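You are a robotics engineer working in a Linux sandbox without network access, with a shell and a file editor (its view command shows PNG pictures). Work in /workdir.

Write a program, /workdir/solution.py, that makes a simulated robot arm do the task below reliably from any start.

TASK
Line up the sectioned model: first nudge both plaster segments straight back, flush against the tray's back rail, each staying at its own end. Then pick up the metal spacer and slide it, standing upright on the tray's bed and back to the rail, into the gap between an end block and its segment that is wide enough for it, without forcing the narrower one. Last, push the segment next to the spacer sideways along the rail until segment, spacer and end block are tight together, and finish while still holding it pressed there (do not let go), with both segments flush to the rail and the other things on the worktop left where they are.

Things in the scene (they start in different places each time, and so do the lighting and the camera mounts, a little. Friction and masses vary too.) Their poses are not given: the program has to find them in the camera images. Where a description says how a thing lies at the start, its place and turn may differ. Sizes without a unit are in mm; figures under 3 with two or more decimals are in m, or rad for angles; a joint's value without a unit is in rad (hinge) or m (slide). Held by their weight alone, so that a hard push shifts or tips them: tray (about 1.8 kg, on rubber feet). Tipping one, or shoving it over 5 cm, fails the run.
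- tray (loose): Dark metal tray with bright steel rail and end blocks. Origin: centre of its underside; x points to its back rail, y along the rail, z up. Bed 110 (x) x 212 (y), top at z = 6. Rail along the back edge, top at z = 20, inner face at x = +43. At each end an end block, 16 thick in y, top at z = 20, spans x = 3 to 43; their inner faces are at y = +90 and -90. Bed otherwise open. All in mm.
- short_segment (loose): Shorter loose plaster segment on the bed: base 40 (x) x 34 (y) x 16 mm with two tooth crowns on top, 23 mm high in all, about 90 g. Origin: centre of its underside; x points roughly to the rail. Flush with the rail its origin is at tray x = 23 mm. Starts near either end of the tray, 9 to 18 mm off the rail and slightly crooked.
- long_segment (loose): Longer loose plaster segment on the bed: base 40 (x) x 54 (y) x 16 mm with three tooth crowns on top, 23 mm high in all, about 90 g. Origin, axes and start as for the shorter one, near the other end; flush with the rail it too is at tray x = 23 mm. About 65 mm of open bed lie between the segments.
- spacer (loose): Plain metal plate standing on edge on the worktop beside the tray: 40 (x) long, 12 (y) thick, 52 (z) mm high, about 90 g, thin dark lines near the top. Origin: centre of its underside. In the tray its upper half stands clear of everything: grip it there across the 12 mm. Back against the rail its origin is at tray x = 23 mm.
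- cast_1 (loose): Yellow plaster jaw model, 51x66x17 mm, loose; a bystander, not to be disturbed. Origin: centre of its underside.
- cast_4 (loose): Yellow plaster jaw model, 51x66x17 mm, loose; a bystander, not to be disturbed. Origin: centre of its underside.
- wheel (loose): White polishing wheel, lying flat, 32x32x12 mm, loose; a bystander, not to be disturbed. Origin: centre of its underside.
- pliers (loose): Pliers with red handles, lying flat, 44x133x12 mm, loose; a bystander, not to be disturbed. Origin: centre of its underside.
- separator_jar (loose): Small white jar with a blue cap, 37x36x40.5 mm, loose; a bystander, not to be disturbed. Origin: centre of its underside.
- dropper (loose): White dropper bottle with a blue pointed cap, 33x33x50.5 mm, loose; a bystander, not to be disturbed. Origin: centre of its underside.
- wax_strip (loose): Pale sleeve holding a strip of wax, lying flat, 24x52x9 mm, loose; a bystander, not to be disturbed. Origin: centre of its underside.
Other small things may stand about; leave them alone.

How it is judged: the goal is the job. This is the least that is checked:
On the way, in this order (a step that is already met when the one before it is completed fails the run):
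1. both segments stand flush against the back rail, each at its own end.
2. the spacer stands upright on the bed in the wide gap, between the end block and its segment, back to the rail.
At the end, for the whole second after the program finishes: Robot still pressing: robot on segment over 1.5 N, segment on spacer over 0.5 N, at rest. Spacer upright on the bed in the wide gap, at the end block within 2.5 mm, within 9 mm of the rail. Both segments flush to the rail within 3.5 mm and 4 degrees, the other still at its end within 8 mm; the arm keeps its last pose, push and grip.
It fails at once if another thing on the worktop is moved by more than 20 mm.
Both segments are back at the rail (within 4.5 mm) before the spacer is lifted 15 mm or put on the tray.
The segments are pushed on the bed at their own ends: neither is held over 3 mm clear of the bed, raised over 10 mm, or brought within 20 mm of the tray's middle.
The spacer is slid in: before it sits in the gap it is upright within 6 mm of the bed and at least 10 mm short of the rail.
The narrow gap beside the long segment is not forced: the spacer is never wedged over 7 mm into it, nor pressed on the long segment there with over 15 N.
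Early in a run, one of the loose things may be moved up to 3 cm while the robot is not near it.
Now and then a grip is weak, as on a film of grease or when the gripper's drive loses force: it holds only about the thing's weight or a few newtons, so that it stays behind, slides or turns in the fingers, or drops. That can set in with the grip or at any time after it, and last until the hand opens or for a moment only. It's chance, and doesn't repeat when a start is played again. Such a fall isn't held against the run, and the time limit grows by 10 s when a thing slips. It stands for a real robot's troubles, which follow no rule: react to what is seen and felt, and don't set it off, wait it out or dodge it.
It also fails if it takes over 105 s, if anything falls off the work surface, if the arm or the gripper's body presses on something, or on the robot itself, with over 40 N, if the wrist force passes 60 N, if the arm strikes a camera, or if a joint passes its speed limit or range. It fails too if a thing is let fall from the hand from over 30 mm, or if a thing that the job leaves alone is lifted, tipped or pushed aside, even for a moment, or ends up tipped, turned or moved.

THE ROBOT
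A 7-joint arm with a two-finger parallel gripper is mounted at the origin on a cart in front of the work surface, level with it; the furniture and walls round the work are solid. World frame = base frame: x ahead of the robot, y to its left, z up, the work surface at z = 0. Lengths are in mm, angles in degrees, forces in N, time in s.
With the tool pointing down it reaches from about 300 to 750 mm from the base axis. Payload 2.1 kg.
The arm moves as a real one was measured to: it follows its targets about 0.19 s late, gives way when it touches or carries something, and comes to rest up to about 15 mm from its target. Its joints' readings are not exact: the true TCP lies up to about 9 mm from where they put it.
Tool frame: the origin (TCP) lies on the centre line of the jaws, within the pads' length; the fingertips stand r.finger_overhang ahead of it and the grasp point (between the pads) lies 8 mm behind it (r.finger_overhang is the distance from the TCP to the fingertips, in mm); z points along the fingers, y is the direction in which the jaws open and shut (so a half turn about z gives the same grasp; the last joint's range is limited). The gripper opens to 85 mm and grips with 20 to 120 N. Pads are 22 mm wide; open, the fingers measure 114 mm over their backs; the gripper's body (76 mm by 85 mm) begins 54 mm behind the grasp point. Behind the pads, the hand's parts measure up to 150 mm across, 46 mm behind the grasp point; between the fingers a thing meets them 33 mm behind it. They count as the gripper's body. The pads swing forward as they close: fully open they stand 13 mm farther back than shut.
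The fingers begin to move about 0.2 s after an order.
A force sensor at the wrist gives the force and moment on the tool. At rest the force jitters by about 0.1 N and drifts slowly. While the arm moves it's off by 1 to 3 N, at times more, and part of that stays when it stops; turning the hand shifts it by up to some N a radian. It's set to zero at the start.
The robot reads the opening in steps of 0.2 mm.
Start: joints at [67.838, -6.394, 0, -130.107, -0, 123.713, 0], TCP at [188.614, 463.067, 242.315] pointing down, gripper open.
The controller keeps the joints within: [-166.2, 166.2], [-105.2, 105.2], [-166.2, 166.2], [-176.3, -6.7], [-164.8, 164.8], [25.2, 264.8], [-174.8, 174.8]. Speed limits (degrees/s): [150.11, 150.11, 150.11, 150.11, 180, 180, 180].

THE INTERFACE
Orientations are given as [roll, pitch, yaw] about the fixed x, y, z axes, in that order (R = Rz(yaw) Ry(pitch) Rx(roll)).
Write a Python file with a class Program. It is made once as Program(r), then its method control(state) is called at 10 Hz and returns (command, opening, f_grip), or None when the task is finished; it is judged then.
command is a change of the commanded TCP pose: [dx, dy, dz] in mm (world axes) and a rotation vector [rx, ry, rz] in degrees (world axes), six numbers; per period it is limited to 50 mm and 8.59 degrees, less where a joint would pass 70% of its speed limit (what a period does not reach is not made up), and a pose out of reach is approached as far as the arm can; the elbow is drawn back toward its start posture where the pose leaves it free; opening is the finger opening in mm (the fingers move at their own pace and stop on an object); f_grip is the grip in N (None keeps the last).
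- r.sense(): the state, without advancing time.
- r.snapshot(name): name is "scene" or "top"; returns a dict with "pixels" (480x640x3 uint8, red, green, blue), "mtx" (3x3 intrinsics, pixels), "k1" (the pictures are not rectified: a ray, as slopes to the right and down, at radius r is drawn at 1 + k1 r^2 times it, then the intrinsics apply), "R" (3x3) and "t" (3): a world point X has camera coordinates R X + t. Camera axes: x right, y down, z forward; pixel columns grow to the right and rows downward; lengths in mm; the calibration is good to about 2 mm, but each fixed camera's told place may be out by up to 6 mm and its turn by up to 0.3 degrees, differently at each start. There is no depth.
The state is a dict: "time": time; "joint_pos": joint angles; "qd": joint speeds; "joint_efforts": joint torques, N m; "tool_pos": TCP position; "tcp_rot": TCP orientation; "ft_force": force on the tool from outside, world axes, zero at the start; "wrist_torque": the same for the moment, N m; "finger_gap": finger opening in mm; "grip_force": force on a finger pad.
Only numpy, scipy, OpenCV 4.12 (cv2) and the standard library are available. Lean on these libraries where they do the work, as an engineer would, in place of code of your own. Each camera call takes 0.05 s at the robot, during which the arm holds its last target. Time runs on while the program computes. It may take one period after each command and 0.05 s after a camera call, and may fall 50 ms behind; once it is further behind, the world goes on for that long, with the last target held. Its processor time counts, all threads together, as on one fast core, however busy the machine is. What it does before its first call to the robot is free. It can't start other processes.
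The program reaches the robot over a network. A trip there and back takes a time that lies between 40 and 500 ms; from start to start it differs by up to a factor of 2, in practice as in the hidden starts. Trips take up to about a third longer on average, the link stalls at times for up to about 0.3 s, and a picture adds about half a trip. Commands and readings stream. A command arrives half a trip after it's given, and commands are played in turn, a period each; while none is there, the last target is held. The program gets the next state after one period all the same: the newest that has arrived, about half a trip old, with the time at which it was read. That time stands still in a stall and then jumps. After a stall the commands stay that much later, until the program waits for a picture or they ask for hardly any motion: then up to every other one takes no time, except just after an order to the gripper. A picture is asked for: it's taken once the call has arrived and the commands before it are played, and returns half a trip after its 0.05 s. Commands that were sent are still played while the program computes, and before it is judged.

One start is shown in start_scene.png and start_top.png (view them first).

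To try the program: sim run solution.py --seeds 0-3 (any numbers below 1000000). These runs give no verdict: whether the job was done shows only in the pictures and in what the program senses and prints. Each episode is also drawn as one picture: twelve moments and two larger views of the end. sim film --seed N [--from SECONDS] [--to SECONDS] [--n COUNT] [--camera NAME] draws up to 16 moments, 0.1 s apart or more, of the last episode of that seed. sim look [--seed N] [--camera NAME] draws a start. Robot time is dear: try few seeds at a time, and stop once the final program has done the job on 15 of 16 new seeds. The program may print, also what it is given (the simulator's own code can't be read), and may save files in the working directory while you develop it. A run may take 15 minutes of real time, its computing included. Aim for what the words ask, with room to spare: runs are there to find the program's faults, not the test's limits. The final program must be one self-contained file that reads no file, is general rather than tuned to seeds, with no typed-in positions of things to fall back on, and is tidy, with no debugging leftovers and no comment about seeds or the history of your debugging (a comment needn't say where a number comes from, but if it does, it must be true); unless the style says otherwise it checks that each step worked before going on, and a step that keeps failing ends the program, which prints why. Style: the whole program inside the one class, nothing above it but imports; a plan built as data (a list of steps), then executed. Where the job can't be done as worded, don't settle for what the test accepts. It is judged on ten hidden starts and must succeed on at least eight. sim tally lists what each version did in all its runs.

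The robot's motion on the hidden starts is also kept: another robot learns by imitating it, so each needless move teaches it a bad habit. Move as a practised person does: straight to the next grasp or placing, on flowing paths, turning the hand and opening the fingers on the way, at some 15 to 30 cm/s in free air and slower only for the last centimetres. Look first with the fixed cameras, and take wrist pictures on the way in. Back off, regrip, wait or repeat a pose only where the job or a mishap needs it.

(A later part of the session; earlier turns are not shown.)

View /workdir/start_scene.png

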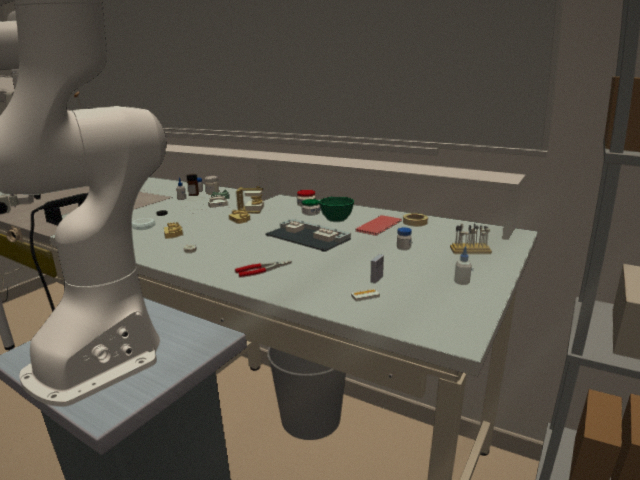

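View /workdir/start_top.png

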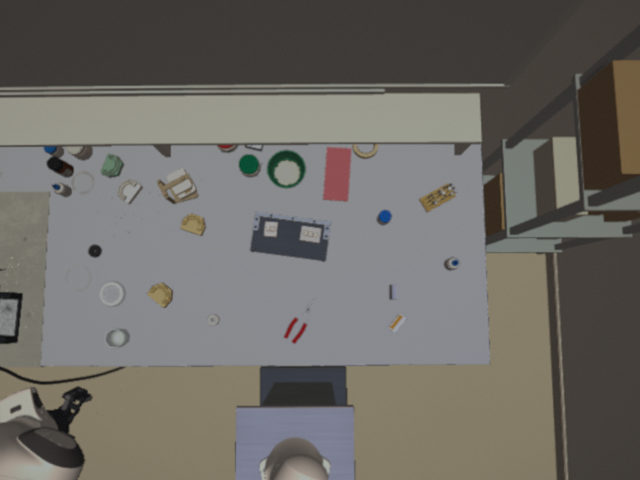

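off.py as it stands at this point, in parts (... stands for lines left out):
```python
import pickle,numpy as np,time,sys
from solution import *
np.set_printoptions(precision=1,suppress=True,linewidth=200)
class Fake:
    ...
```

```bash
cd /workdir; cp solution.py v1.py; cat > solution.py <<'E'
import cv2
import numpy as np
from scipy.optimize import least_squares
from scipy.spatial.transform import Rotation, Slerp


class Program:
    """Lines up the sectioned model: nudge both segments back, slide the spacer in, press all tight.

    Things are located by fitting rendered box models to the pictures, in the top camera's world.
    The offset between that world and the arm's own readings is learnt on the way, from seeing the
    fingers in the scene camera and from feeling the rail. Poses are 4x4 matrices; lengths are in mm.
    """

    # The things. Places are in the tray's frame.
    BED_Z, BLOCK_Y, FLUSH_X, ENTRY_X = 6.0, 90.0, 23.0, -27.0
    SEGMENT_DEPTH, WIDTH = 40.0, {'short': 34.0, 'long': 54.0}
    SPACER = np.array([40.0, 12.0, 52.0])

    # The hand: sizes, openings, fingertip heights and grip.
    PAD_HALF, FINGER_BACK = 11.0, 13.0
    NUDGE_OPENING, PICK_OPENING, EDGE_OPENING, RELEASE_OPENING = 12.0, 38.0, 62.0, 28.0
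    PUSH_Z, GRIP_Z, GRIP_FORCE = 11.5, 27.0, 60.0

    # Speeds in mm/s and degrees/s, and the time in s over which a path's corners are rounded.
    FAST, BRISK, NEAR, SLOW, TURN_RATE, BLEND = 270.0, 170.0, 90.0, 40.0, 60.0, 0.35

    # The outline of one finger as tapered blocks, the pad first, each between two cross-sections:
    # height above the tip, inner face, outer face, half width, share of the pad's travel it follows.
    FINGER = np.array([[[2.2, 0.0, 6.4, 10.7, 1.0], [40.1, 0.0, 9.3, 9.8, 1.0]],
                       [[8.8, -0.8, 12.8, 6.5, 1.0], [50.7, 1.5, 14.4, 5.4, 1.0]],
                       [[41.6, 4.0, 18.2, 4.1, 1.0], [55.3, 14.7, 31.8, 5.3, 1.0]],
                       [[46.9, 18.4, 30.5, 10.7, 1.0], [92.4, 51.7, 66.2, 12.1, 0.23]],
                       [[41.9, 3.9, 13.9, 10.9, 1.0], [104.6, 1.1, 22.8, 19.2, 0.0]]])

    # The arm, in SI units: modified DH table, and a spring-and-friction model fitted to its motion.
    DH = ((0, .333, 0), (0, 0, -90), (0, .316, 90), (.0825, 0, 90),
          (-.0825, .384, -90), (0, 0, 90), (.088, .107, 90))
    JOINT_STIFFNESS = np.array([35.6, 23.4, 40.5, 21.8, 28.3, 16.5, 8.4])
    FLANGE_STIFFNESS = np.repeat([314.0, 14.4], 3)
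    JOINT_FRICTION = np.array([0.68, 1.04, 0.54, 0.55, 0.58, 0.50, 0.27])
    JOINT_SAG = np.array([-0.17, 1.2, 0.09, -0.55, -0.06, -0.05, 0.03])
    ELBOW_RETURN, PERIOD = 0.09, 0.1
    GIVE = 2.5  # mm that the hand gives way per newton

    CORNERS = np.array([[x, y, z] for x in (0, 1) for y in (0, 1) for z in (0, 1)], float)
    FACES = np.array([[0, 1, 3, 2], [4, 6, 7, 5], [0, 4, 5, 1], [2, 3, 7, 6], [0, 2, 6, 4], [1, 5, 7, 3]])
    BLUR = {'top': 0.78, 'scene': 0.64}  # pixels
    DOWN = np.diag([1.0, -1.0, -1.0, 1.0])

    def __init__(self, r):
        cv2.setNumThreads(1)
        self.r = r
        # A step returns None when it has worked, or else (why not, the step to go on from).
        self.plan = [
            {'name': 'survey', 'do': self.survey, 'tries': 3},
            {'name': 'approach', 'do': self.approach, 'tries': 3},
            {'name': 'nudge', 'do': self.nudge, 'tries': 3},
            {'name': 'search', 'do': self.search, 'tries': 2, 'mishap_only': True},
            {'name': 'stand up', 'do': self.stand_up, 'tries': 3, 'mishap_only': True},
            {'name': 'pick', 'do': self.pick, 'tries': 4},
            {'name': 'carry', 'do': self.carry, 'tries': 4},
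            {'name': 'slide', 'do': self.slide, 'tries': 5},
            {'name': 'tighten', 'do': self.tighten, 'tries': 2},
        ]
        self.state = r.sense()
        self.history = [self.state]
        self.rest_force = self.state['ft_force']
        self.opening = self.state['finger_gap']

        self.goal = self.sent = self.tool()
        self.trail = [self.goal]
        self.joints = np.radians(self.state['joint_pos'])
        self.tool_length = np.linalg.norm(self.goal[:3, 3] / 1000 - self.links(self.joints)[-1, :3, 3])
        self.sliding = np.zeros(7)
        self.trim = np.zeros(3)
        self.delay = 6  # periods from a command to the state that shows it

        self.layout = self.spacer = self.held = self.centre = self.free_spot = self.side = None
        self.tray_shift = self.spacer_shift = self.offset = self.offset_cov = None
        self.backdrop, self.to_nudge, self.sidesteps = {}, [], []
        self.script = self.execute()

    def control(self, state):
        if state['time'] > self.state['time']:
            self.state = state
            self.history = self.history[-10:] + [state]
        return next(self.script, None)

    def execute(self):
        names = [step['name'] for step in self.plan]
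        failures = dict.fromkeys(names, 0)
        index, mishap = 0, False
        while index < len(self.plan):
            step = self.plan[index]
            mishap = mishap and 'mishap_only' in step
            self.note('STEP', step['name']) if mishap or 'mishap_only' not in step else None
            trouble = (yield from step['do']()) if mishap or 'mishap_only' not in step else None
            if trouble is None:
                index += 1
                continue
            reason, resume = trouble
            failures[step['name']] += 1
            if resume is None or failures[step['name']] >= step['tries']:
                print(f"Giving up at step '{step['name']}': {reason}.")
                return
            print(f"Step '{step['name']}': {reason}; going on from '{resume}'.")
            index, mishap = names.index(resume), True
        print('Done: segment, spacer and end block are pressed together.')

    # ------------------------------------------------------------------ steps

    def survey(self):
        """Find the tray, the segments and the spacer, and bring the two cameras into agreement."""
        top, scene = self.picture('top'), self.picture('scene')
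        trip = (scene['time'] - top['time'] - 0.05) / 1.5
        self.delay = int(np.clip((trip + 0.35) / self.PERIOD, 4, 9))
        layout = self.spot_layout(top)
        if layout is None:
            yield from self.hold(5)
            return 'the tray with its two segments is not in view', 'survey'
        self.layout = self.fit_layout([top], layout)
        self.tray_shift = self.align(scene, self.layout_boxes(self.layout), np.zeros(2))
        self.spacer = self.spot_spacer(top, self.shifted(scene, self.tray_shift))
        if self.spacer is None:
            yield from self.hold(5)
            return 'the spacer is not in view', 'survey'
        self.spacer_shift = self.align(scene, self.spacer_boxes(self.spacer), self.tray_shift)
        self.free_spot = self.spacer[:2, 3]
        self.side = np.sign(self.layout['short'][1])
        self.reset_offset()
        self.to_nudge = self.nearest_first(self.WIDTH)
        self.remember(top, scene)
        self.note('layout', self.layout, self.spacer[:3, 3], self.yaw(self.spacer), self.tray_shift, self.spacer_shift)

    def approach(self):
        """Go over the first segment; there, see where the hand truly is and whether anything has moved."""
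        self.opening = self.NUDGE_OPENING
        hover = self.over_tray(*self.behind(self.to_nudge[0], 13), 48)
        path = [(hover, self.BRISK)]
        if self.distance_to(hover) > 60:
            path.insert(0, (self.raised(self.between(self.goal, hover, 0.8), hover[2, 3] + 45), self.FAST))
        yield from self.move(*path)
        yield from self.hold(3)
        scene = self.picture('scene')
        at_tray = self.shifted(scene, self.tray_shift)
        if not self.calibrate(at_tray):
            return 'the hand cannot be made out', 'approach'
        self.layout = self.follow_layout(at_tray)
        if self.explained(at_tray, self.layout_boxes(self.layout)) < 0.8:
            yield from self.stand_off()
            return 'the tray is no longer as it was seen', 'survey'
        if not self.spacer_in_place(scene):
            top = self.picture('top')
            spacer = self.spot_spacer(top, self.view_of_spacer(scene))
            if spacer is not None:
                self.spacer, self.free_spot = spacer, spacer[:2, 3]
                self.remember(top, scene)

    def nudge(self):
        """Push each segment straight back with the fingertips until the rail is felt."""
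        back = self.tray()[:3, 0]
        stop = self.FLUSH_X - self.SEGMENT_DEPTH / 2 - self.PAD_HALF
        while self.to_nudge:
            name = self.to_nudge[0]
            hand = self.hand_on_tray()
            if hand[2] > 30:
                x, y = self.behind(name, 13)
                path = [(self.over_tray(x, y, 36), self.NEAR)]
            else:
                x, y = self.behind(name, 9)
                x = min(x, hand[0] - 10)
                path = [(self.over_tray(x, hand[1], self.PUSH_Z + 3), self.NEAR),
                        (self.over_tray(x, y + 0.15 * (hand[1] - y), self.PUSH_Z + 3), self.BRISK)]
            yield from self.move(*path, (self.over_tray(x, y, self.PUSH_Z), 60),
                                 (self.over_tray(stop + 2, y, self.PUSH_Z), self.SLOW), until=self.bumped)
            firm = yield from self.press(self.over_tray(stop + 12, y, self.PUSH_Z), back, 2.0)
            error = stop - self.hand_on_tray()[0]
            self.note('nudged', name, firm, error, self.hand_on_tray(), self.force())
            if not firm or error > 12:
                self.relax()
                yield from self.move((self.over_tray(x, y, 48), self.NEAR))
                return f'the {name} segment did not come up against the rail', 'approach'
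            self.learn_offset([back], [error], [0.4])
            self.layout[name] = np.array([self.FLUSH_X, y, 0.0])
            self.to_nudge.pop(0)

    def search(self):
        """Find a lost spacer, standing or lying; if the arm hides it, draw the arm back and look again."""
        for drawn_back in (False, True):
            if drawn_back:
                yield from self.stand_off()
            top, scene = self.picture('top'), self.picture('scene')
            spacer = self.spot_lost_spacer(top, scene)
            if spacer is None:
                continue
            if self.upright(spacer) or not top['hidden'][self.region(top, self.spacer_boxes(spacer), 0)].any():
                self.spacer = spacer
                self.note('found', spacer[:3, 3], spacer[:3, 2] * 100)
                return None
        return 'the spacer is nowhere to be seen', 'search'

    def stand_up(self):
        """Take a spacer that lies flat by its edges, the hand leaning over it, and turn it on to its foot."""
        if self.upright(self.spacer):
            return None
        heading = np.degrees(np.arctan2(self.spacer[1, 2], self.spacer[0, 2]))
        tip = self.apply(self.spacer, (0, 0, 29)) + (0, 0, 3)
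        lean = self.frame(*tip, heading) @ self.tilt('y', 40)
        grasp = self.target(lean @ self.frame(0, 0, self.r.finger_overhang, self.half_turn(heading)) @ self.DOWN)
        self.opening = self.EDGE_OPENING
        yield from self.move((self.raised(grasp, grasp[2, 3] + 80), self.FAST),
                             (self.raised(grasp, grasp[2, 3] + 20), self.NEAR), (grasp, self.SLOW))
        yield from self.hold(2)
        yield from self.jaws(0.0)
        if not self.holding(self.SPACER[0]):
            yield from self.let_go(self.EDGE_OPENING)
            return 'the fingers did not close on the lying spacer', 'search'
        held = np.linalg.inv(self.hand()) @ self.spacer
        held[1, 3] = 0
        standing = self.frame(*self.free_spot, 0, self.yaw(self.spacer))
        place = self.target(standing @ np.linalg.inv(held))
        z = place[2, 3]
        yield from self.move((self.raised(self.goal, z + 35), self.NEAR), (self.raised(place, z + 35), self.BRISK),
                             (self.raised(place, z + 8), 60), until=lambda: not self.holding(self.SPACER[0]))
        yield from self.hold(self.delay)
        self.rest_force = self.state['ft_force']
        if self.holding(self.SPACER[0]):
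            yield from self.press(self.raised(place, z - 10), np.array([0, 0, -1.0]), 1.5)
        kept = self.holding(self.SPACER[0])
        self.spacer = standing
        yield from self.let_go(self.EDGE_OPENING)
        return None if kept else ('the spacer slipped out while being turned', 'search')

    def pick(self):
        """Go over the spacer, make sure from there that both segments are flush, and grip its upper half."""
        hover = self.at_spacer(self.SPACER[2] + 20)
        path = [(hover, self.BRISK)]
        if self.distance_to(hover) > 60:
            path[:0] = [(self.raised(self.between(self.goal, hover, share), hover[2, 3] + 12), self.FAST)
                        for share in (0.3, 0.8)]
        hand = self.hand_on_tray()
        if hand[2] < 25:
            path.insert(0, (self.over_tray(hand[0] - 8, hand[1], 45), 130))
        yield from self.move(*path, opening=(self.PICK_OPENING, len(path) // 2))
        yield from self.hold(1)
        top, scene = self.picture('top'), self.picture('scene')
        self.calibrate(self.view_of_spacer(scene))
        if not self.spacer_in_place(scene):
            spacer = self.spot_lost_spacer(top, scene)
            if spacer is None or not self.upright(spacer) or np.linalg.norm((spacer - self.spacer)[:3, 3]) > 45:
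                return 'the spacer is not where it stood', 'search'
            self.spacer = spacer
        self.remember(top, scene)
        self.layout = self.fit_layout([top, self.shifted(scene, self.tray_shift)], self.layout)
        self.note('layout', self.layout, self.gap())
        if self.spacer[2, 3] < self.BED_Z / 2:
            self.free_spot = self.spacer[:2, 3]
            self.to_nudge = self.nearest_first(name for name in self.WIDTH if not self.flush(name))
            if self.to_nudge:
                return 'a segment is not flush with the rail', 'approach'
            if self.gap()[1] < self.SPACER[1] + 1:
                return 'neither gap is wide enough for the spacer', None
        clear = yield from self.move((self.at_spacer(self.SPACER[2] + 10), 60), (self.at_spacer(self.GRIP_Z), 70),
                                     until=self.bumped)
        yield from self.hold(1)
        if clear:
            yield from self.jaws(0.0)
        self.note('gripped', self.state['finger_gap'], self.state['grip_force'], self.tool()[:3, 3] - self.goal[:3, 3])
        if not self.holding():
            yield from self.let_go()
            return 'the fingers did not close on the spacer', 'pick'
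        x, _, z = self.apply(np.linalg.inv(self.hand()), self.spacer[:3, 3])
        self.held = self.frame(x, 0, z, 0) @ self.DOWN

    def carry(self):
        """Bring the spacer in front of the wide gap, just over the bed, and see how it sits in the fingers."""
        y = self.gap()[0]
        start = self.spacer_on_tray()
        if abs(start[1] - y) < 5 and self.support(self.spacer[:3, 3]):
            return None
        lift = self.goal[2, 3] + 36
        side = np.sign(start[1] - y)
        path = [(self.raised(self.goal, lift), 110)]
        if abs(start[1]) > 140 and start[1] * y < 0:
            path.append((self.raised(self.with_spacer(self.ENTRY_X - 5, 115 * side, 0), lift), 220))
        path += [(self.raised(self.with_spacer(self.ENTRY_X - 4, y + 22 * side, 0), lift - 4), 220),
                 (self.with_spacer(self.ENTRY_X, y, self.BED_Z + 9), 80)]
        yield from self.move(*path, until=lambda: not self.holding())
        yield from self.hold(3)
        scene = self.shifted(self.picture('scene'), self.tray_shift) if self.holding() else None
        if not self.holding():
            yield from self.let_go()
            return 'the spacer slipped out of the fingers', 'search'
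        self.calibrate(scene, holding=True)
        if self.slipped(scene):
            yield from self.move((self.with_spacer(self.ENTRY_X, y, self.BED_Z), 30))
            yield from self.press(self.with_spacer(self.ENTRY_X, y, self.BED_Z - 8), np.array([0, 0, -1.0]), 1.5)
            yield from self.leave_on_bed()
            return 'the spacer has moved in the fingers', 'pick'

    def slide(self):
        """Stand the spacer on the bed and slide it through the gap until the rail is felt."""
        back, middle = self.tray()[:3, 0], self.gap()[0]
        x, _, height = self.spacer_on_tray()
        y, z = middle + (self.sidesteps.pop(0) if self.sidesteps else 0), self.BED_Z - 0.5
        end = self.FLUSH_X + 1
        path = [(self.with_spacer(min(x + ahead, end), y, level), speed) for ahead, level, speed in
                ((1, min(height, z + 3), 30), (4, z, 20), (13, z, 20), (np.inf, z, self.SLOW))]
        yield from self.move(*path, until=lambda: not self.holding() or
                             self.force() @ back < -2.2 and self.spacer_on_tray()[2] < z + 3)
        firm = self.holding() and (yield from self.press(self.with_spacer(end + 4, y, z), back, 1.8))
        self.note('slid', firm, self.spacer_on_tray(), y, self.force())
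        self.relax()
        if firm and self.holding() and abs(self.spacer_on_tray()[0] - self.FLUSH_X) < 4:
            return None
        yield from self.hold(3)
        scene = self.shifted(self.picture('scene'), self.tray_shift)
        if not self.holding():
            yield from self.let_go()
            return 'the spacer slipped out of the fingers', 'search'
        self.calibrate(scene, holding=True)
        slipped = self.slipped(scene)
        x, y, _ = self.spacer_on_tray()
        self.note('seen at', self.spacer_on_tray(), slipped)
        if x > self.FLUSH_X - 4:
            return None
        if slipped:
            yield from self.leave_on_bed()
            return 'the spacer has moved in the fingers', 'pick'
        towards = 1 if middle > y else -1
        self.sidesteps = self.sidesteps or [1.5 * towards, -3.0 * towards, 4.0 * towards]
        yield from self.move((self.with_spacer(self.ENTRY_X, y, self.BED_Z + 2), self.SLOW))
        yield from self.hold(self.delay)
        return 'the spacer caught on its way into the gap', 'slide'

    def tighten(self):
        """Let go, step over the short segment and press it along the rail against the spacer."""
        hand = self.hand_on_tray()
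        x, over = self.FLUSH_X - 1.5, self.BED_Z + self.SPACER[2] + 16
        start = self.layout['short'][1] - self.side * (self.WIDTH['short'] / 2 + self.FINGER_BACK + 10)
        tight = self.side * (self.BLOCK_Y - self.SPACER[1] - self.WIDTH['short'] - self.FINGER_BACK)
        if self.holding():
            self.opening = self.RELEASE_OPENING
            yield from self.hold(3)
        yield from self.move((self.over_tray(hand[0], hand[1], over), 110), (self.over_tray(x, start, over - 6), 150),
                             (self.over_tray(x, start, 28), 110), (self.over_tray(x, start, self.PUSH_Z), 55),
                             (self.over_tray(x + 1, tight + 3 * self.side, self.PUSH_Z), 30),
                             opening=(0.0, 1), until=self.bumped)
        along = self.side * self.tray()[:3, 1]
        firm = yield from self.press(self.over_tray(x + 1, tight + 6 * self.side, self.PUSH_Z), along, 3.2)
        yield from self.hold(self.delay)
        error = self.side * (self.hand_on_tray()[1] - tight)
        self.note('tight', firm, error, self.hand_on_tray(), self.force() @ self.tray()[:3, :3])
        if not firm or abs(error) > 4 or -self.force() @ along < 2.2:
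            self.relax()
            yield from self.move((self.over_tray(x, start, over), self.NEAR))
            yield from self.hold(self.delay)
            self.rest_force = self.state['ft_force']
            return 'segment, spacer and end block did not close up', 'tighten'

    # ------------------------------------------------------------------ actions after a mishap

    def let_go(self, opening=PICK_OPENING):
        self.relax()
        yield from self.jaws(opening)
        yield from self.move((self.raised(self.goal, max(self.goal[2, 3], self.SPACER[2] + 38)), self.NEAR))

    def leave_on_bed(self):
        self.spacer = self.tray() @ self.frame(*self.spacer_on_tray()[:2], self.BED_Z, 0)
        yield from self.let_go()

    def stand_off(self):
        """Draw the hand back toward the base, out of both cameras' way."""
        near = 340 * self.centre / np.linalg.norm(self.centre)
        yield from self.move((self.frame(*near, 170, self.layout['tray'][2]) @ self.DOWN, self.FAST))
        yield from self.hold(2)

    # ------------------------------------------------------------------ places and checks

    def tray(self):
        x, y, yaw = self.layout['tray']
        return self.frame(x, y, 0, yaw)

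    def behind(self, name, clearance):
        """Where the fingers stand before they push a segment."""
        x, y, _ = self.layout[name]
        return x - self.SEGMENT_DEPTH / 2 - self.PAD_HALF - clearance, y

    def gap(self):
        """Middle and width of the gap between the short segment and its end block."""
        edge = abs(self.layout['short'][1]) + self.WIDTH['short'] / 2
        return self.side * (edge + self.BLOCK_Y) / 2, self.BLOCK_Y - edge

    def flush(self, name):
        x, _, yaw = self.layout[name]
        return x > self.FLUSH_X - 2.5 and abs(yaw) < 3.5

    def support(self, point):
        """Height of the bed or the worktop under a point."""
        x, y, _ = self.apply(np.linalg.inv(self.tray()), point)
        return self.BED_Z if abs(x) < 55 and abs(y) < 106 else 0.0

    def nearest_first(self, names):
        return sorted(names, key=lambda name: abs(self.layout[name][1] - self.hand_on_tray()[1]))

    def half_turn(self, yaw):
        """The half turns that bring a grasp closest to the tray's direction."""
        return 180 * round((self.layout['tray'][2] - yaw) / 180)

    def distance_to(self, pose):
        return np.linalg.norm(pose[:2, 3] - self.goal[:2, 3])

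    def target(self, hand):
        """The pose, in the arm's own readings, that puts the hand truly at the given pose."""
        return self.frame(*-self.offset_at(hand[:3, 3]), 0) @ hand

    def over_tray(self, x, y, tip):
        return self.target(self.tray() @ self.frame(x, y, tip + self.r.finger_overhang, 0) @ self.DOWN)

    def at_spacer(self, tip):
        turn = self.half_turn(self.yaw(self.spacer))
        return self.target(self.spacer @ self.frame(0, 0, tip + self.r.finger_overhang, turn) @ self.DOWN)

    def with_spacer(self, x, y, z):
        return self.target(self.tray() @ self.frame(x, y, z, 0) @ np.linalg.inv(self.held))

    def tool(self):
        """The hand's pose as the arm reads it."""
        pose = self.frame(*self.state['tool_pos'], 0)
        pose[:3, :3] = Rotation.from_euler('xyz', self.state['tcp_rot'], degrees=True).as_matrix()
        return pose

    def hand(self):
        """The hand's true pose, as far as it is known."""
        return self.frame(*self.offset_at(self.state['tool_pos']), 0) @ self.tool()

    def hand_on_tray(self):
        return self.apply(np.linalg.inv(self.tray()) @ self.hand(), (0, 0, self.r.finger_overhang))

    def spacer_on_tray(self):
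        return (np.linalg.inv(self.tray()) @ self.hand() @ self.held)[:3, 3]

    def holding(self, width=SPACER[1]):
        return abs(self.state['finger_gap'] - width) < 3.5

    def force(self):
        return self.state['ft_force'] - self.rest_force

    def bumped(self):
        return np.linalg.norm(self.force()) > 7

    # ------------------------------------------------------------------ offset of the arm's readings

    def reset_offset(self):
        """The offset is a shift plus a slope in x and y; a turn about the base is its likeliest slope."""
        self.centre = self.layout['tray'][:2].copy()
        turn = np.array([-self.centre[1], self.centre[0], 0, 0, 1, 0, -1, 0, 0])
        self.offset = np.zeros(9)
        self.offset_cov = np.diag([5.0, 5.0, 3.0] + [0.004] * 6) ** 2 + 0.01 ** 2 * np.outer(turn, turn)

    def offset_at(self, point):
        return np.array([1, *(point[:2] - self.centre)]) @ self.offset.reshape(3, 3)

    def learn_offset(self, directions, errors, sigmas):
        """Kalman update: the hand is truly `errors` farther along `directions` than it was believed to be."""
        rows = np.kron([[1, *(self.state['tool_pos'][:2] - self.centre)]], directions)
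        gain = self.offset_cov @ rows.T @ np.linalg.inv(rows @ self.offset_cov @ rows.T + np.diag(sigmas) ** 2)
        self.offset = self.offset + gain @ errors
        self.offset_cov = self.offset_cov - gain @ rows @ self.offset_cov

    # ------------------------------------------------------------------ geometry

    @staticmethod
    def frame(x, y, z, yaw):
        c, s = np.cos(np.radians(yaw)), np.sin(np.radians(yaw))
        return np.array([[c, -s, 0, x], [s, c, 0, y], [0, 0, 1, z], [0, 0, 0, 1.0]])

    @staticmethod
    def tilt(axis, angle):
        pose = np.eye(4)
        pose[:3, :3] = Rotation.from_euler(axis, angle, degrees=True).as_matrix()
        return pose

    @staticmethod
    def yaw(pose):
        return np.degrees(np.arctan2(pose[1, 0], pose[0, 0]))

    @staticmethod
    def upright(pose):
        return pose[2, 2] > 0.7

    @staticmethod
    def apply(pose, points):
        return np.asarray(points, float) @ pose[:3, :3].T + pose[:3, 3]

    @staticmethod
    def raised(pose, z):
        pose = pose.copy()
        pose[2, 3] = z
        return pose

    @staticmethod
    def between(a, b, share):
        pose = a + share * (b - a)
        pose[:3, :3] = Slerp([0, 1], Rotation.from_matrix([a[:3, :3], b[:3, :3]]))(share).as_matrix()
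        return pose

    @staticmethod
    def twist(a, b):
        return np.r_[b[:3, 3] - a[:3, 3], Rotation.from_matrix(b[:3, :3] @ a[:3, :3].T).as_rotvec()]

    # ------------------------------------------------------------------ motion

    def links(self, joints):
        pose, poses = np.eye(4), []
        for (a, d, alpha), angle in zip(self.DH, joints):
            ca, sa = np.cos(np.radians(alpha)), np.sin(np.radians(alpha))
            c, s = np.cos(angle), np.sin(angle)
            pose = pose @ [[c, -s, 0, a], [s * ca, c * ca, -sa, -sa * d], [s * sa, c * sa, ca, ca * d], [0, 0, 0, 1]]
            poses.append(pose)
        return np.array(poses)

    def kinematics(self, joints, length):
        """Pose and Jacobian, in metres, of the point `length` ahead of the flange."""
        links = self.links(joints)
        pose = links[-1] @ self.frame(0, 0, length, 0)
        axes = links[:, :3, 2]
        return pose, np.r_[np.cross(axes, pose[:3, 3] - links[:, :3, 3]).T, axes.T]

    def friction_lead(self):
        """How far the command must lead the goal for the joints' springs to overcome friction and sag."""
        goal = self.goal.copy()
        goal[:3, 3] /= 1000
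        jacobian = self.kinematics(self.joints, self.tool_length)[1]
        elbow_swing = (np.eye(7) - np.linalg.pinv(jacobian) @ jacobian)[2]
        joints = self.joints - self.ELBOW_RETURN * self.joints[2] * elbow_swing
        for _ in range(2):
            pose, jacobian = self.kinematics(joints, self.tool_length)
            joints = joints + np.linalg.pinv(jacobian) @ self.twist(pose, goal)
        self.sliding = np.clip(self.sliding + np.degrees(joints - self.joints) / 0.04, -1, 1)
        self.joints = joints
        flange = self.kinematics(joints, 0)[1]
        stiffness = np.diag(self.JOINT_STIFFNESS) + flange.T * self.FLANGE_STIFFNESS @ flange
        lead = jacobian @ np.linalg.solve(stiffness, self.JOINT_FRICTION * self.sliding - self.JOINT_SAG)
        return lead * (1000, 1000, 1000, 1, 1, 1)

    def learn_trim(self):
        """On slow, steady stretches, take out the error across the path, which the link's delay does not affect."""
        points = np.array([pose[:3, 3] for pose in self.trail])
        legs = np.diff(points, axis=0)
        lengths = np.linalg.norm(legs, axis=1)
        if len(legs) <= self.delay or lengths.min() < 1 or lengths.max() > 8:
            return
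        here = self.state['tool_pos']
        share = np.clip(((here - points[:-1]) * legs).sum(1) / lengths ** 2, 0, 1)
        misses = points[:-1] + share[:, None] * legs - here
        nearest = np.linalg.norm(misses, axis=1).argmin()
        along = legs[nearest] / lengths[nearest]
        error = misses[nearest] - along * (along @ misses[nearest])
        self.trim = np.clip(self.trim + 0.4 / self.delay * np.clip(error, -2, 2), -5, 5)

    def steer(self, touching=False):
        """This period's command toward the goal."""
        self.trail = (self.trail + [self.goal])[-self.delay - 2:]
        if not touching:
            self.learn_trim()
        lead = self.friction_lead()
        wanted = self.frame(*(self.goal[:3, 3] + lead[:3] + self.trim), 0)
        wanted[:3, :3] = Rotation.from_rotvec(lead[3:]).as_matrix() @ self.goal[:3, :3]
        step = self.twist(self.sent, wanted)
        self.sent = wanted
        return [*step[:3], *np.degrees(step[3:])], self.opening, self.GRIP_FORCE

    def relax(self):
        """Take the place where the hand has come to rest as the goal."""
        self.goal = self.tool()
        self.trail = [self.goal]

    def hold(self, periods):
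        for _ in range(periods):
            yield self.steer(touching=True)

    def move(self, *path, until=None, opening=None):
        """Flow through (pose, speed) waypoints; `opening` is (mm, waypoint to order it at). False if cut short."""
        poses = [self.goal] + [pose for pose, _ in path]
        times = [0.0]
        for start, (end, speed) in zip(poses, path):
            leg = self.twist(start, end)
            times.append(times[-1] + max(np.linalg.norm(leg[:3]) / speed,
                                         np.degrees(np.linalg.norm(leg[3:])) / self.TURN_RATE, 0.01))
        turn = Slerp(times, Rotation.from_matrix([pose[:3, :3] for pose in poses]))
        points = np.array([pose[:3, 3] for pose in poses])
        for now in np.arange(self.PERIOD, times[-1] + self.BLEND + self.PERIOD, self.PERIOD):
            if until is not None and until():
                return False
            window = np.clip(now - np.linspace(0, self.BLEND, 12), 0, times[-1])
            self.goal = self.frame(*(np.interp(window, times, axis).mean() for axis in points.T), 0)
            self.goal[:3, :3] = turn(min(window.mean(), times[-1])).as_matrix()
            if opening is not None and window.mean() >= times[opening[1]]:
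                self.opening = opening[0]
            yield self.steer()
        return True

    def press(self, limit, direction, force):
        """Creep on until stopped with `force`; False if the hand gets to the pose `limit` instead.

        The goal never leads the hand by more than the arm gives way at that force, so the link's
        delay cannot build up a push that would shift the tray.
        """
        lead = self.GIVE * force + 1
        for count in range(60):
            felt = -self.force() @ direction
            track = [state['tool_pos'] @ direction for state in self.recent(0.25)]
            still = len(track) > 1 and np.ptp(track) < 0.4
            advance = track[-1] + lead - self.goal[:3, 3] @ direction
            if felt >= force and still and (advance < 2.5 or felt > force + 2):
                return True
            if track[-1] > limit[:3, 3] @ direction:
                return False
            if still and count > self.delay:
                lead = min(lead + 0.3, 14)
            self.goal = self.frame(*(direction * np.clip(advance, -1.5, 2.5)), 0) @ self.goal
            yield self.steer(touching=True)
        return False

    def jaws(self, opening):
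        """Order an opening and wait until the fingers are there or have stopped on something."""
        self.opening = opening
        before = self.state['finger_gap']
        for _ in range(20):
            yield self.steer(touching=True)
            gaps = [state['finger_gap'] for state in self.recent(0.15)]
            if abs(gaps[-1] - opening) < 2 or (len(gaps) > 1 and np.ptp(gaps) < 0.5 and abs(gaps[-1] - before) > 2):
                return

    def recent(self, seconds):
        return [state for state in self.history if state['time'] >= self.state['time'] - seconds]

    # ------------------------------------------------------------------ pictures

    def picture(self, name):
        """Take a picture with the arm at rest; 'hidden' marks the pixels that the arm covers."""
        cam = dict(self.r.snapshot(name), name=name)
        self.state = self.r.sense()
        self.history = [self.state]
        self.rest_force = self.state['ft_force']
        self.note('picture', name, self.tool()[:3, 3] - self.goal[:3, 3], self.trim)
        self.relax()
        cam['time'] = self.state['time']
        cam['grey'] = cam['pixels'].mean(2, dtype=np.float32)
        hand = self.tool() if self.offset is None else self.hand()
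        arm = self.region(cam, self.hand_boxes(cam, hand), 5).astype(np.uint8)
        spine = [*self.links(np.radians(self.state['joint_pos']))[2:, :3, 3] * 1000, self.apply(hand, (0, 0, -135))]
        for a, b in zip(spine, spine[1:]):
            depth = min(cam['R'][2] @ a, cam['R'][2] @ b) + cam['t'][2]
            cv2.line(arm, *self.project(cam, [a, b]).astype(int).tolist(), 1, int(160 * cam['mtx'][0, 0] / depth))
        cam['hidden'] = arm > 0
        return cam

    def remember(self, top, scene):
        """Keep how the scene looks without the arm and the spacer."""
        for cam in (top, self.view_of_spacer(scene)):
            spacer = self.region(cam, self.spacer_boxes(self.spacer), 3)
            known = self.backdrop.get(cam['name'], cam['grey'])
            grey = np.where(cam['hidden'] | spacer, known, cam['grey']).round().astype(np.uint8)
            if not self.support(self.spacer[:3, 3]):
                grey = cv2.inpaint(grey, spacer.astype(np.uint8), 2, cv2.INPAINT_TELEA)
            self.backdrop[cam['name']] = grey

    def view_of_spacer(self, scene):
        """The scene picture, calibrated for the spacer's place and without what stands in front of it."""
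        if not self.support(self.spacer[:3, 3]):
            return self.shifted(scene, self.spacer_shift)
        view = self.shifted(scene, self.tray_shift)
        return {**view, 'hidden': view['hidden'] | self.screened(view, self.spacer)}

    def screened(self, cam, spacer):
        """The pixels of the segments and end blocks that stand between the camera and a spacer in the gap."""
        if self.apply(np.linalg.inv(self.tray()), spacer[:3, 3])[0] < self.ENTRY_X + 15:
            return np.zeros(cam['grey'].shape, bool)
        along = self.tray()[:3, 1]
        eye = (self.eye(cam) - spacer[:3, 3]) @ along
        return self.region(cam, [box for box in self.layout_boxes(self.layout)
                                 if box[2] > 1 and (box[0].mean(0) - spacer[:3, 3]) @ along * eye > 0], 0)

    @staticmethod
    def eye(cam):
        return -cam['R'].T @ cam['t']

    @staticmethod
    def project(cam, points):
        local = np.asarray(points) @ cam['R'].T + cam['t']
        ray = local[..., :2] / local[..., 2:]
        ray = ray * (1 + cam['k1'] * (ray * ray).sum(-1, keepdims=True))
        return ray * np.diag(cam['mtx'])[:2] + cam['mtx'][:2, 2]

    @staticmethod
    def shifted(cam, shift):
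        """The camera moved across its line of sight."""
        return {**cam, 't': cam['t'] + (*shift, 0)}

    def plan_view(self, cam, plane, xs, ys):
        grid = np.stack([*np.meshgrid(xs, ys, indexing='ij'), np.zeros((len(xs), len(ys)))], -1)
        pixels = self.project(cam, self.apply(plane, grid)).astype(np.float32)
        return cv2.remap(cam['pixels'], pixels, None, cv2.INTER_LINEAR)

    # ------------------------------------------------------------------ box models and their fit

    def box(self, pose, low, high, paint, layer=2):
        """A box is (corners, paint of each face, layer); a higher layer is drawn over a lower one."""
        corners = self.apply(pose, low + self.CORNERS * np.subtract(high, low))
        return corners, [(paint, face) for face in range(6)], layer

    def layout_boxes(self, layout):
        tray = self.frame(*layout['tray'][:2], 0, layout['tray'][2])
        boxes = [self.box(tray, (-55, -106, 1.3), (55, 106, 6), 'bed', 0),
                 self.box(tray, (43, -105, 6), (55, 105, 20), 'steel', 1),
                 self.box(tray, (3, 90, 6), (43, 106, 20), 'steel'),
                 self.box(tray, (3, -106, 6), (43, -90, 20), 'steel')]
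        for x, y in ((12, 98), (34, 98), (12, -98), (34, -98)):
            boxes.append(self.box(tray, (x - 2.3, y - 2.3, 20), (x + 2.3, y + 2.3, 22), 'screw', 3))
        for name, width in self.WIDTH.items():
            x, y, yaw = layout[name]
            pose = tray @ self.frame(x, y, self.BED_Z, yaw)
            boxes += [self.box(pose, (-20, -width / 2, 1.6), (20, width / 2, 16), 'plaster'),
                      self.box(pose, (-6.5, 6 - width / 2, 16), (7, width / 2 - 6, 23), 'crown', 3)]
        return boxes

    def spacer_boxes(self, pose):
        return [self.box(pose, self.SPACER * (-0.5, -0.5, 0), self.SPACER * (0.5, 0.5, 1), 'spacer', 6)]

    def hand_boxes(self, cam, pose):
        half = self.state['finger_gap'] / 2
        swing = 57.5 - np.sqrt(57.5 ** 2 - (half - 5.8) ** 2)  # the pads draw back on an arc as they open
        boxes = []
        for turn in (0, 180):
            finger = pose @ self.frame(0, 0, self.r.finger_overhang, turn)
            near = finger[:3, 1] @ cam['R'][2] < 0
            for part, sections in enumerate(self.FINGER):
                height, inner, outer, width, follow = sections[1 - self.CORNERS[:, 2].astype(int)].T
                corners = np.c_[width * (2 * self.CORNERS[:, 0] - 1),
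                                np.where(self.CORNERS[:, 1], outer, inner) + follow * half,
                                -height - follow * swing - 3 * follow * (1 - follow) * half]
                paints = ['pad' if part == 0 and face < 2 else 'hand' for face in range(6)]
                boxes.append((self.apply(finger, corners), paints, 4 + 3 * near + (part == 0)))
        return boxes

    def render(self, cam, boxes, pixels):
        """The share of the background (first row) and of each paint in each pixel, with blurred edges."""
        corners = np.array([box[0] for box in boxes])
        quads = self.project(cam, corners)[:, self.FACES]
        sides = np.roll(quads, -1, 2) - quads
        facing = sides[:, :, 0, 0] * sides[:, :, 1, 1] < sides[:, :, 0, 1] * sides[:, :, 1, 0]
        sides, quads = sides[facing], quads[facing]
        normals = sides[..., ::-1] * (1, -1) / (np.linalg.norm(sides, axis=-1, keepdims=True) + 1e-9)
        lines = np.concatenate([normals, -(normals * quads).sum(-1, keepdims=True)], -1)
        inside = np.tanh((lines * 0.85 / self.BLUR[cam['name']]).astype(np.float32) @ pixels)
        cover = np.maximum(inside[:, 0] + inside[:, 2], 0) * np.maximum(inside[:, 1] + inside[:, 3], 0) / 4
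        owner, face = np.nonzero(facing)
        clear = np.ones(pixels.shape[1], np.float32)
        shares = {}
        for i in np.lexsort((corners.mean(1) @ cam['R'][2], [-box[2] for box in boxes])):
            mine = np.flatnonzero(owner == i)
            for k in mine:
                paint = boxes[i][1][face[k]]
                shares[paint] = shares.get(paint, 0) + cover[k] * clear
            clear = clear * np.maximum(1 - cover[mine].sum(0), 0)
        return np.array([clear, *shares.values()], float)

    def region(self, cam, boxes, margin):
        mask = np.zeros(cam['grey'].shape, np.uint8)
        for box in boxes:
            cv2.fillConvexPoly(mask, cv2.convexHull(self.project(cam, box[0]).round().astype(np.int32)), 1)
        return cv2.dilate(mask, cv2.getStructuringElement(cv2.MORPH_ELLIPSE, (2 * margin + 1,) * 2)) > 0

    def samples(self, cam, mask, plain):
        """Pixels to fit to: their places, their greys and their background, plain or as remembered."""
        v, u = np.nonzero(mask)
        behind = np.full(len(u), 128.0) if plain else self.backdrop[cam['name']][v, u].astype(float)
        return np.array([u, v, np.ones_like(u)], np.float32), cam['grey'][v, u], behind

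    def patch(self, cam, boxes, margin, plain=True):
        return self.samples(cam, self.region(cam, boxes, margin) & ~cam['hidden'], plain)

    def misfit(self, cam, boxes, patch):
        """Picture minus rendering; the greys of the paints are solved for, so the lighting does not matter."""
        pixels, grey, behind = patch
        shares = self.render(cam, boxes, pixels)
        shares[0] *= behind / 128
        return grey - np.linalg.solve(shares @ shares.T + 1e-3 * np.eye(len(shares)), shares @ grey) @ shares

    def explained(self, cam, boxes, margin=3, plain=True):
        """The share of the picture's contrast round the boxes that they account for."""
        patch = self.patch(cam, boxes, margin, plain)
        if len(patch[1]) < 30:
            return 0.0
        return 1 - (self.misfit(cam, boxes, patch).var() + 2) / ((patch[1] - patch[2]).var() + 2)

    @staticmethod
    def fit(residual, start, rounds=8):
        def jacobian(change):
            base = residual(start + change)
            return np.array([residual(start + change + step) - base for step in 0.1 * np.eye(len(start))]).T / 0.1

        result = least_squares(lambda change: residual(start + change), np.zeros(len(start)), jacobian,
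                               loss='soft_l1', f_scale=6.0, x_scale=5.0, ftol=2e-3, max_nfev=rounds)
        return start + result.x

    def align(self, cam, boxes, shift):
        """The camera shift that makes the picture agree with the boxes."""
        for margin in (7, 3):
            patch = self.patch(self.shifted(cam, shift), boxes, margin)
            shift = self.fit(lambda s: np.r_[self.misfit(self.shifted(cam, s), boxes, patch), 0.1 * s], shift)
        return shift

    # ------------------------------------------------------------------ finding the things

    def spot_layout(self, top):
        """Rough (x, y, yaw) of the tray in the world, and of the segments on the tray; None if not seen."""
        xs, ys = np.arange(250.0, 850, 2), np.arange(-450.0, 450, 2)
        view = self.plan_view(top, self.frame(0, 0, self.BED_Z, 0), xs, ys)
        light = view.max(2)
        dark = ((light < 0.75 * np.median(light)) & (np.ptp(view, axis=2) < 0.45 * light)).astype(np.uint8)
        outlines = cv2.findContours(dark, cv2.RETR_EXTERNAL, cv2.CHAIN_APPROX_SIMPLE)[0]
        errors = [np.abs(2 * np.sort(cv2.minAreaRect(outline)[1]) - (102, 210)).sum() for outline in outlines]
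        if not errors or min(errors) > 35:
            return None
        outline = outlines[np.argmin(errors)]
        corners = cv2.boxPoints(cv2.minAreaRect(outline))[:, ::-1]
        axis = min(corners[1] - corners[0], corners[2] - corners[1], key=np.linalg.norm)
        open_bed = np.argwhere(dark & cv2.drawContours(np.zeros_like(dark), [outline], 0, 1, -1)).mean(0)
        axis = axis / np.linalg.norm(axis) * np.sign((corners.mean(0) - open_bed) @ axis)
        tray = np.array([*(2 * corners.mean(0) + (xs[0], ys[0]) + 3 * axis), np.degrees(np.arctan2(axis[1], axis[0]))])

        xs, ys = np.arange(-48.0, 39), np.arange(-86.0, 87)
        light = self.plan_view(top, self.frame(*tray[:2], 22, tray[2]), xs, ys).max(2)
        plaster = cv2.morphologyEx(cv2.threshold(light, 0, 1, cv2.THRESH_OTSU)[1], cv2.MORPH_OPEN, np.ones((9, 9)))
        _, _, stats, centres = cv2.connectedComponentsWithStats(plaster)
        areas = stats[:, cv2.CC_STAT_AREA]
        largest = [i for i in 1 + np.argsort(-areas[1:]) if areas[i] > 800]
        if len(largest) < 2:
            return None
        return {'tray': tray, **{name: np.array([centres[i][1] + xs[0], centres[i][0] + ys[0], 0])
                                 for name, i in zip(('long', 'short'), largest)}}

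    def fit_layout(self, cams, layout):
        start = np.concatenate(list(layout.values()))
        patches = [self.patch(cam, self.layout_boxes(layout), 3) for cam in cams]

        def residual(values):
            boxes = self.layout_boxes(dict(zip(layout, values.reshape(-1, 3))))
            return np.concatenate([*(self.misfit(cam, boxes, patch) * (1 if cam['name'] == 'top' else 0.5)
                                     for cam, patch in zip(cams, patches)), values - start])

        return dict(zip(layout, self.fit(residual, start).reshape(-1, 3)))

    def follow_layout(self, scene):
        """The layout as it is now: measured anew, in both cameras, only if something has moved."""
        layout = self.layout
        self.note('tray explained', self.explained(scene, self.layout_boxes(layout)))
        if self.explained(scene, self.layout_boxes(layout)) < 0.9:
            patch = self.patch(scene, self.layout_boxes(layout), 12)
            tray = self.fit(lambda t: self.misfit(scene, self.layout_boxes({**self.layout, 'tray': t}), patch),
                            layout['tray'], 25)
            layout = self.fit_layout([scene], {**layout, 'tray': tray})
        layout = self.fit_layout([scene], layout)
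        moved = max(np.linalg.norm((layout[name] - self.layout[name])[:2]) for name in layout) > 3.5
        return self.fit_layout([self.picture('top'), scene], layout) if moved else self.layout

    def fit_spacer(self, cam, pose, plain=True):
        def moved(change):
            return pose @ self.frame(change[0], change[1], 0, change[2])

        patch = self.patch(cam, self.spacer_boxes(pose), 3, plain)
        return moved(self.fit(lambda c: np.r_[self.misfit(cam, self.spacer_boxes(moved(c)), patch), 0.3 * c],
                              np.zeros(3), 12))

    def spot_spacer(self, top, scene):
        """The small colourless mark on the worktop that both cameras see as the standing spacer, or None."""
        xs, ys = np.arange(280.0, 780, 2.5), np.arange(-520.0, 520, 2.5)
        view = self.plan_view(top, self.frame(0, 0, 30, 0), xs, ys)
        contrast = view.astype(np.float32) - cv2.medianBlur(view, 41)
        marks = cv2.morphologyEx((np.abs(contrast).max(2) > 9).astype(np.uint8), cv2.MORPH_CLOSE, np.ones((3, 3)))
        best, found = 0.3, None
        for outline in cv2.findContours(marks, cv2.RETR_LIST, cv2.CHAIN_APPROX_NONE)[0]:
            (j, i), size, angle = cv2.minAreaRect(outline)
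            if not 30 < 2.5 * max(size) < 62 or 2.5 * min(size) > 36:
                continue
            inside = cv2.drawContours(np.zeros_like(marks), [outline], 0, 1, -1) > 0
            if np.ptp(contrast[inside], axis=1).max() > 35:
                continue
            pose = self.frame(xs[0] + 2.5 * i, ys[0] + 2.5 * j, 0, (90 if size[0] > size[1] else 0) - angle)
            starts = [pose @ self.frame(0, y, 0, turn) for y in (-6, -3, 0, 3, 6) for turn in (-10, 0, 10)]
            pose = self.fit_spacer(top, max(starts, key=lambda p: self.explained(top, self.spacer_boxes(p), 4)))
            boxes = self.spacer_boxes(pose)
            score = self.explained(top, boxes)
            if score > 0.68:
                score *= self.explained(self.shifted(scene, self.align(scene, boxes, np.zeros(2))), boxes)
                if score > best:
                    best, found = score, pose
        return found

    def spacer_in_place(self, scene):
        view = self.view_of_spacer(scene)
        seen = self.fit_spacer(view, self.spacer, plain=False)
        score = self.explained(view, self.spacer_boxes(seen), plain=False)
        self.note('spacer change', score, seen[:2, 3] - self.spacer[:2, 3], self.yaw(seen) - self.yaw(self.spacer))
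        return score > 0.55 and np.linalg.norm((seen - self.spacer)[:3, 3]) < 3.5

    def spot_lost_spacer(self, top, scene):
        """The standing or lying spacer that best accounts for what is new in the pictures, or None."""
        scene = self.view_of_spacer(scene)
        change = np.abs(cv2.blur(scene['grey'] - self.backdrop['scene'], (2, 2))) > 8
        blobs = cv2.morphologyEx((change & ~scene['hidden']).astype(np.uint8), cv2.MORPH_CLOSE, np.ones((5, 5)))
        _, _, stats, centres = cv2.connectedComponentsWithStats(blobs)
        areas, eye = stats[:, cv2.CC_STAT_AREA], self.eye(scene)
        lying = self.frame(0, self.SPACER[2] / 2, self.SPACER[1] / 2, 0) @ self.tilt('x', 90)
        best, found, looked = 0.0, None, 0
        for i in 1 + np.argsort(-areas[1:]):
            slopes = cv2.undistortPoints(centres[i], scene['mtx'], np.array([scene['k1'], 0, 0, 0])).ravel()
            ray = scene['R'].T @ (*slopes, 1)
            ground = eye + ray * (15 - eye[2]) / ray[2]
            if areas[i] < 30 or looked == 3 or np.linalg.norm(ground[:2] - (self.centre + self.free_spot) / 2) > 330:
                continue
            looked += 1
            for rest, height in ((np.eye(4), self.SPACER[2]), (lying, self.SPACER[1])):
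                middle = eye + ray * (self.support(ground) + height / 2 - eye[2]) / ray[2]
                gain, pose = self.fit_lost_spacer((top, scene), middle, rest, height)
                if gain > best:
                    best, found = gain, pose
        return found if found is None or self.upright(found) else self.top_end_by_lines(top, found)

    def fit_lost_spacer(self, cams, middle, rest, height):
        """Fit a spacer resting in a given way near `middle`; gives the contrast it accounts for, and its pose."""
        z = self.support(middle)
        around = [self.box(self.frame(*middle[:2], z, 0), (-42, -42, 0), (42, 42, height), 'spacer')]
        patches = [self.patch(cam, around, 2, plain=False) for cam in cams]

        def pose(place):
            return self.frame(place[0], place[1], z, place[2]) @ rest

        def residual(place):
            boxes = self.spacer_boxes(pose(place))
            return np.concatenate([self.misfit(cam, boxes, patch) for cam, patch in zip(cams, patches)])

        def cost(place):
            return np.abs(residual(place)).sum()

        sight = (middle - self.eye(cams[1]))[:2]
        starts = [np.r_[middle[:2] + depth * sight / np.linalg.norm(sight), yaw]
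                  for depth in (-10, 0, 10) for yaw in range(-90, 90, 20)]
        place = min((self.fit(residual, start, 15) for start in sorted(starts, key=cost)[:4]), key=cost)
        news = sum(((grey - behind) ** 2).sum() for _, grey, behind in patches)
        gain = news - (residual(place) ** 2).sum()
        self.note('lost candidate', place, z, height, gain, gain / news)
        return (gain if gain > 0.4 * news else 0.0), pose(place)

    def top_end_by_lines(self, top, lying):
        """The lying spacer's pose with its z axis toward the end that has the dark lines."""
        band = np.array([(x, 0, z) for x in (-8, -4, 0, 4, 8) for z in range(36, 45)], float)
        ends = [lying, lying @ self.frame(0, 0, self.SPACER[2], 0) @ self.tilt('y', 180)]

        def grey(pose):
            u, v = self.project(top, self.apply(pose, band) + (0, 0, self.SPACER[1] / 2)).round().astype(int).T
            return top['grey'][v, u].mean()

        self.note('ends', [float(grey(e)) for e in ends])
        return min(ends, key=grey)

    def slipped(self, scene):
        """Whether the spacer has slid or turned in the fingers; if so, its pose in the hand is put right."""
        hand = self.hand()
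        fingers = self.hand_boxes(scene, hand)

        def held(change):
            return self.frame(change[0], 0, change[1], 0) @ self.held @ self.tilt('y', change[2])

        def residual(change):
            return np.r_[self.misfit(scene, fingers + self.spacer_boxes(hand @ held(change)), patch), change]

        def cost(change):
            return np.log1p((residual(change) / 6) ** 2).sum()

        starts = [np.array([x, z, 0.0]) for x in (-14, -7, 0, 7) for z in (-7, 0, 7, 14, 21)]
        starts += [np.array([-0.6 * tilt, 0, tilt]) for tilt in (-25, -12, 12, 25)]
        mask = self.region(scene, [self.spacer_boxes(hand @ held(start))[0] for start in starts], 2)
        patch = self.samples(scene, mask & ~self.screened(scene, hand @ self.held), plain=False)
        change = self.fit(residual, min(starts, key=cost), 10)
        self.note('in hand', change, cost(change), cost(np.zeros(3)))
        if np.all(np.abs(change) < (5, 3.5, 8)) or cost(change) > 0.85 * cost(np.zeros(3)):
            return False
        self.held = held(change)
        return True

    def calibrate(self, scene, holding=False):
        """Learn the arm's offset across the line of sight from the fingers' outline; False if they are not seen."""
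        hand = self.hand()
        sight = hand[:3, 3] - self.eye(scene)
        across = np.cross(sight, (0, 0, 1))
        axes = np.array([axis / np.linalg.norm(axis) for axis in (across, np.cross(across, sight))])

        def boxes(change):
            return self.hand_boxes(scene, self.frame(*(change @ axes), 0) @ hand)

        change = np.zeros(2)
        knuckle_row = int(self.project(scene, self.apply(hand, (0, 0, -62)))[1])
        for margin in (7, 3):
            mask = self.region(scene, boxes(change), margin)
            mask[:knuckle_row] = False
            if holding:
                mask &= ~self.region(scene, self.spacer_boxes(hand @ self.held), 3)
            patch = self.samples(scene, mask, plain=False)
            change = self.fit(lambda c: self.misfit(scene, boxes(c), patch), change, 12)
        self.note('hand seen', change, self.misfit(scene, boxes(change), patch).std(), float(patch[1].std()))
        if self.misfit(scene, boxes(change), patch).var() > 0.4 * patch[1].var():
            return False
        self.learn_offset(axes, change, (0.5, 0.8))
        self.note('offset', self.offset_at(hand[:3, 3]))
        return True
E
sed -i "s/P.note=lambda.*//; s/^from solution import \*/from solution import *\nProgram.note=lambda *a:None/" off.py
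export OMP_NUM_THREADS=1 OPENBLAS_NUM_THREADS=1; python3 off.py | awk '{printf "%s:%s %s | ",$1,$2,$4}'; echo; ./go.sh 2 20 10 | grep -v -e picture -e offset
```

```text
0:0 0.25 | 1:0 0.24 | 2:0 0.18 | 3:0 0.22 | 4:0 0.25 | 5:0 0.21 | 6:0 0.25 | 7:0 0.29 | 8:0 0.18 | 9:0 0.20 | 10:0 0.21 | 11:0 0.29 | 12:0 0.18 | 13:0 0.19 | 14:0 0.22 | 15:0 0.21 | 16:0 0.23 | 17:0 0.29 | 18:0 0.24 | 19:0 0.21 | 20:0 0.22 | 21:0 0.21 | 22:0 0.20 | 23:0 0.18 | 
seed 2: ran (26.88 s, 0.67 s of it while the program computed)
  peaks (forces smoothed over 0.04 s; joint_speed as a share of its limit): {'wrist_N': 4.5, 'joint_speed': 0.29}
  printed:
    0.0 STEP survey
    0.7 layout {'tray': '[584.3 -16.1 -11.7]', 'long': '[10.2 55.9 -2.3]', 'short': '[  7.3 -54.6  -3.8]'} [ 507.5 -327.7    0. ] 11.16 [-6.9  2.1] [-6.2  2.6]
    0.7 STEP approach
    4.4 hand seen [-3.  2.] 11.09 52.97
    4.4 tray explained 0.98
    4.4 spacer change 0.98 [15.2 10.4] 0.28
    4.9 STEP nudge
    7.2 nudged long True 2.01 [-10.   55.7  13.3] [-2.4  0.2  2.3]
    9.9 nudged short True 0.64 [ -8.6 -54.   13.3] [-2.3  0.4  1.8]
    9.9 STEP pick
    12.7 hand seen [-1.7 -0.6] 13.09 50.29
    12.7 spacer change 0.98 [0.6 0.2] -0.61
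    12.7 layout {'tray': '[584.3 -16.1 -11.8]', 'long': '[23.2 56.3  0.1]', 'short': '[ 22.9 -52.3   0.1]'} ['-79.66', '20.69']
    14.8 gripped 10.76 61.28 [ 1.6  0.2 -0.1]
    14.8 STEP carry
    17.6 hand seen [-0.6  1. ] 6.68 42.99
    17.6 in hand [-1.8  0.1 -0.9] 339.02 385.58
    17.6 STEP slide
    20.8 slid True [ 23.6 -79.9   6.7] -79.66 [-1.9  0.7  2.3]
    20.8 STEP tighten
    24.9 tight True 1.75 [ 23.8 -32.7  11.4] [-0.1  4.4  0.7]
    25.5 final force [-0.3  4.5  0.7]
    Done: segment, spacer and end block are pressed together.
1 run
seed 20: ran (29.68 s, 0.62 s of it while the program computed)
  peaks (forces smoothed over 0.04 s; joint_speed as a share of its limit): {'wrist_N': 5.1, 'joint_speed': 0.28}
  printed:
    0.0 STEP survey
    0.9 layout {'tray': '[521.9  56.    0.6]', 'long': '[ 10.9 -55.1  -1.3]', 'short': '[ 8.4 54.2  4.6]'} [ 467.9 -298.1    0. ] 22.61 [-0.8 -4.1] [-2.7 -3.2]
    0.9 STEP approach
    4.6 hand seen [-1.2 -2.6] 8.82 44.57
    4.6 tray explained 0.97
    4.6 spacer change 0.11 [ 1.  -0.5] 7.80
    5.2 STEP nudge
    8.0 nudged short True -2.85 [-5.1 54.4 13.4] [-2.8 -0.1  1.4]
    10.6 nudged long True 1.33 [ -9.3 -54.9  13.5] [-2.5 -0.1  1.6]
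    10.6 STEP pick
    13.9 hand seen [-0.4  2.7] 10.34 41.82
    13.9 spacer change 0.88 [2.5 0.8] 1.03
    13.9 layout {'tray': '[521.9  56.    0.7]', 'long': '[ 23.4 -55.   -0.1]', 'short': '[22.9 53.6  1.3]'} ['80.31', '19.38']
    16.0 gripped 10.76 61.59 [1.5 0.4 0.4]
    16.0 STEP carry
    20.0 hand seen [-0.2  1.8] 7.56 45.18
    20.0 in hand [-3.8 -3.1  1. ] 449.08 602.50
    20.0 STEP slide
    23.7 slid True [25.  80.3  5. ] 80.31 [-2.1 -0.1  0.7]
    23.7 STEP tighten
    27.7 tight True -0.08 [22.5 30.9 12.5] [-0.4 -5.1  1.5]
    28.2 final force [-0.4 -4.9  1.4]
    Done: segment, spacer and end block are pressed together.
1 run
seed 10: ran (26.78 s, 0.6 s of it while the program computed)
  peaks (forces smoothed over 0.04 s; joint_speed as a share of its limit): {'wrist_N': 4.82, 'joint_speed': 0.16}
  printed:
    0.0 STEP survey
    0.8 layout {'tray': '[578.3 -50.5 -10.2]', 'long': '[ 9.4 54.1 -0.9]', 'short': '[  8.6 -54.4   3.4]'} [ 537.8 -240.5    0. ] -22.00 [ 2.2 -4.5] [ 2.1 -4.1]
    0.8 STEP approach
    4.7 hand seen [-7.   0.2] 7.82 38.77
    4.7 tray explained 0.98
    4.7 spacer change 0.73 [  1.  -22.1] -34.95
    5.2 STEP nudge
    7.8 nudged long True -0.04 [-8.  54.4 13.2] [-2.   0.1  1. ]
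    10.8 nudged short True 0.24 [ -8.2 -53.6  13.4] [-2.7  0.3  1.8]
    10.8 STEP pick
    13.2 hand seen [-2.2  1.3] 9.47 37.55
    13.2 spacer change 0.91 [0.2 0.2] 0.48
    13.2 layout {'tray': '[577.1 -52.1 -10.5]', 'long': '[23.8 56.   0.3]', 'short': '[ 24.1 -52.6   0.3]'} ['-79.80', '20.40']
    15.4 gripped 10.76 61.26 [1.4 0.2 0.2]
    15.4 STEP carry
    17.7 hand seen [0.1 0.3] 5.69 41.26
    17.7 in hand [ 0.3 -1.3 -2. ] 340.05 376.20
    17.7 STEP slide
    20.9 slid True [ 24.6 -79.4   5.8] -79.80 [-2.4  0.5  1.3]
    20.9 STEP tighten
    24.9 tight True -0.33 [ 23.1 -30.7  11.3] [-1.9  4.3  1.8]
    25.4 final force [-1.7  4.3  1.8]
    Done: segment, spacer and end block are pressed together.
1 run
```

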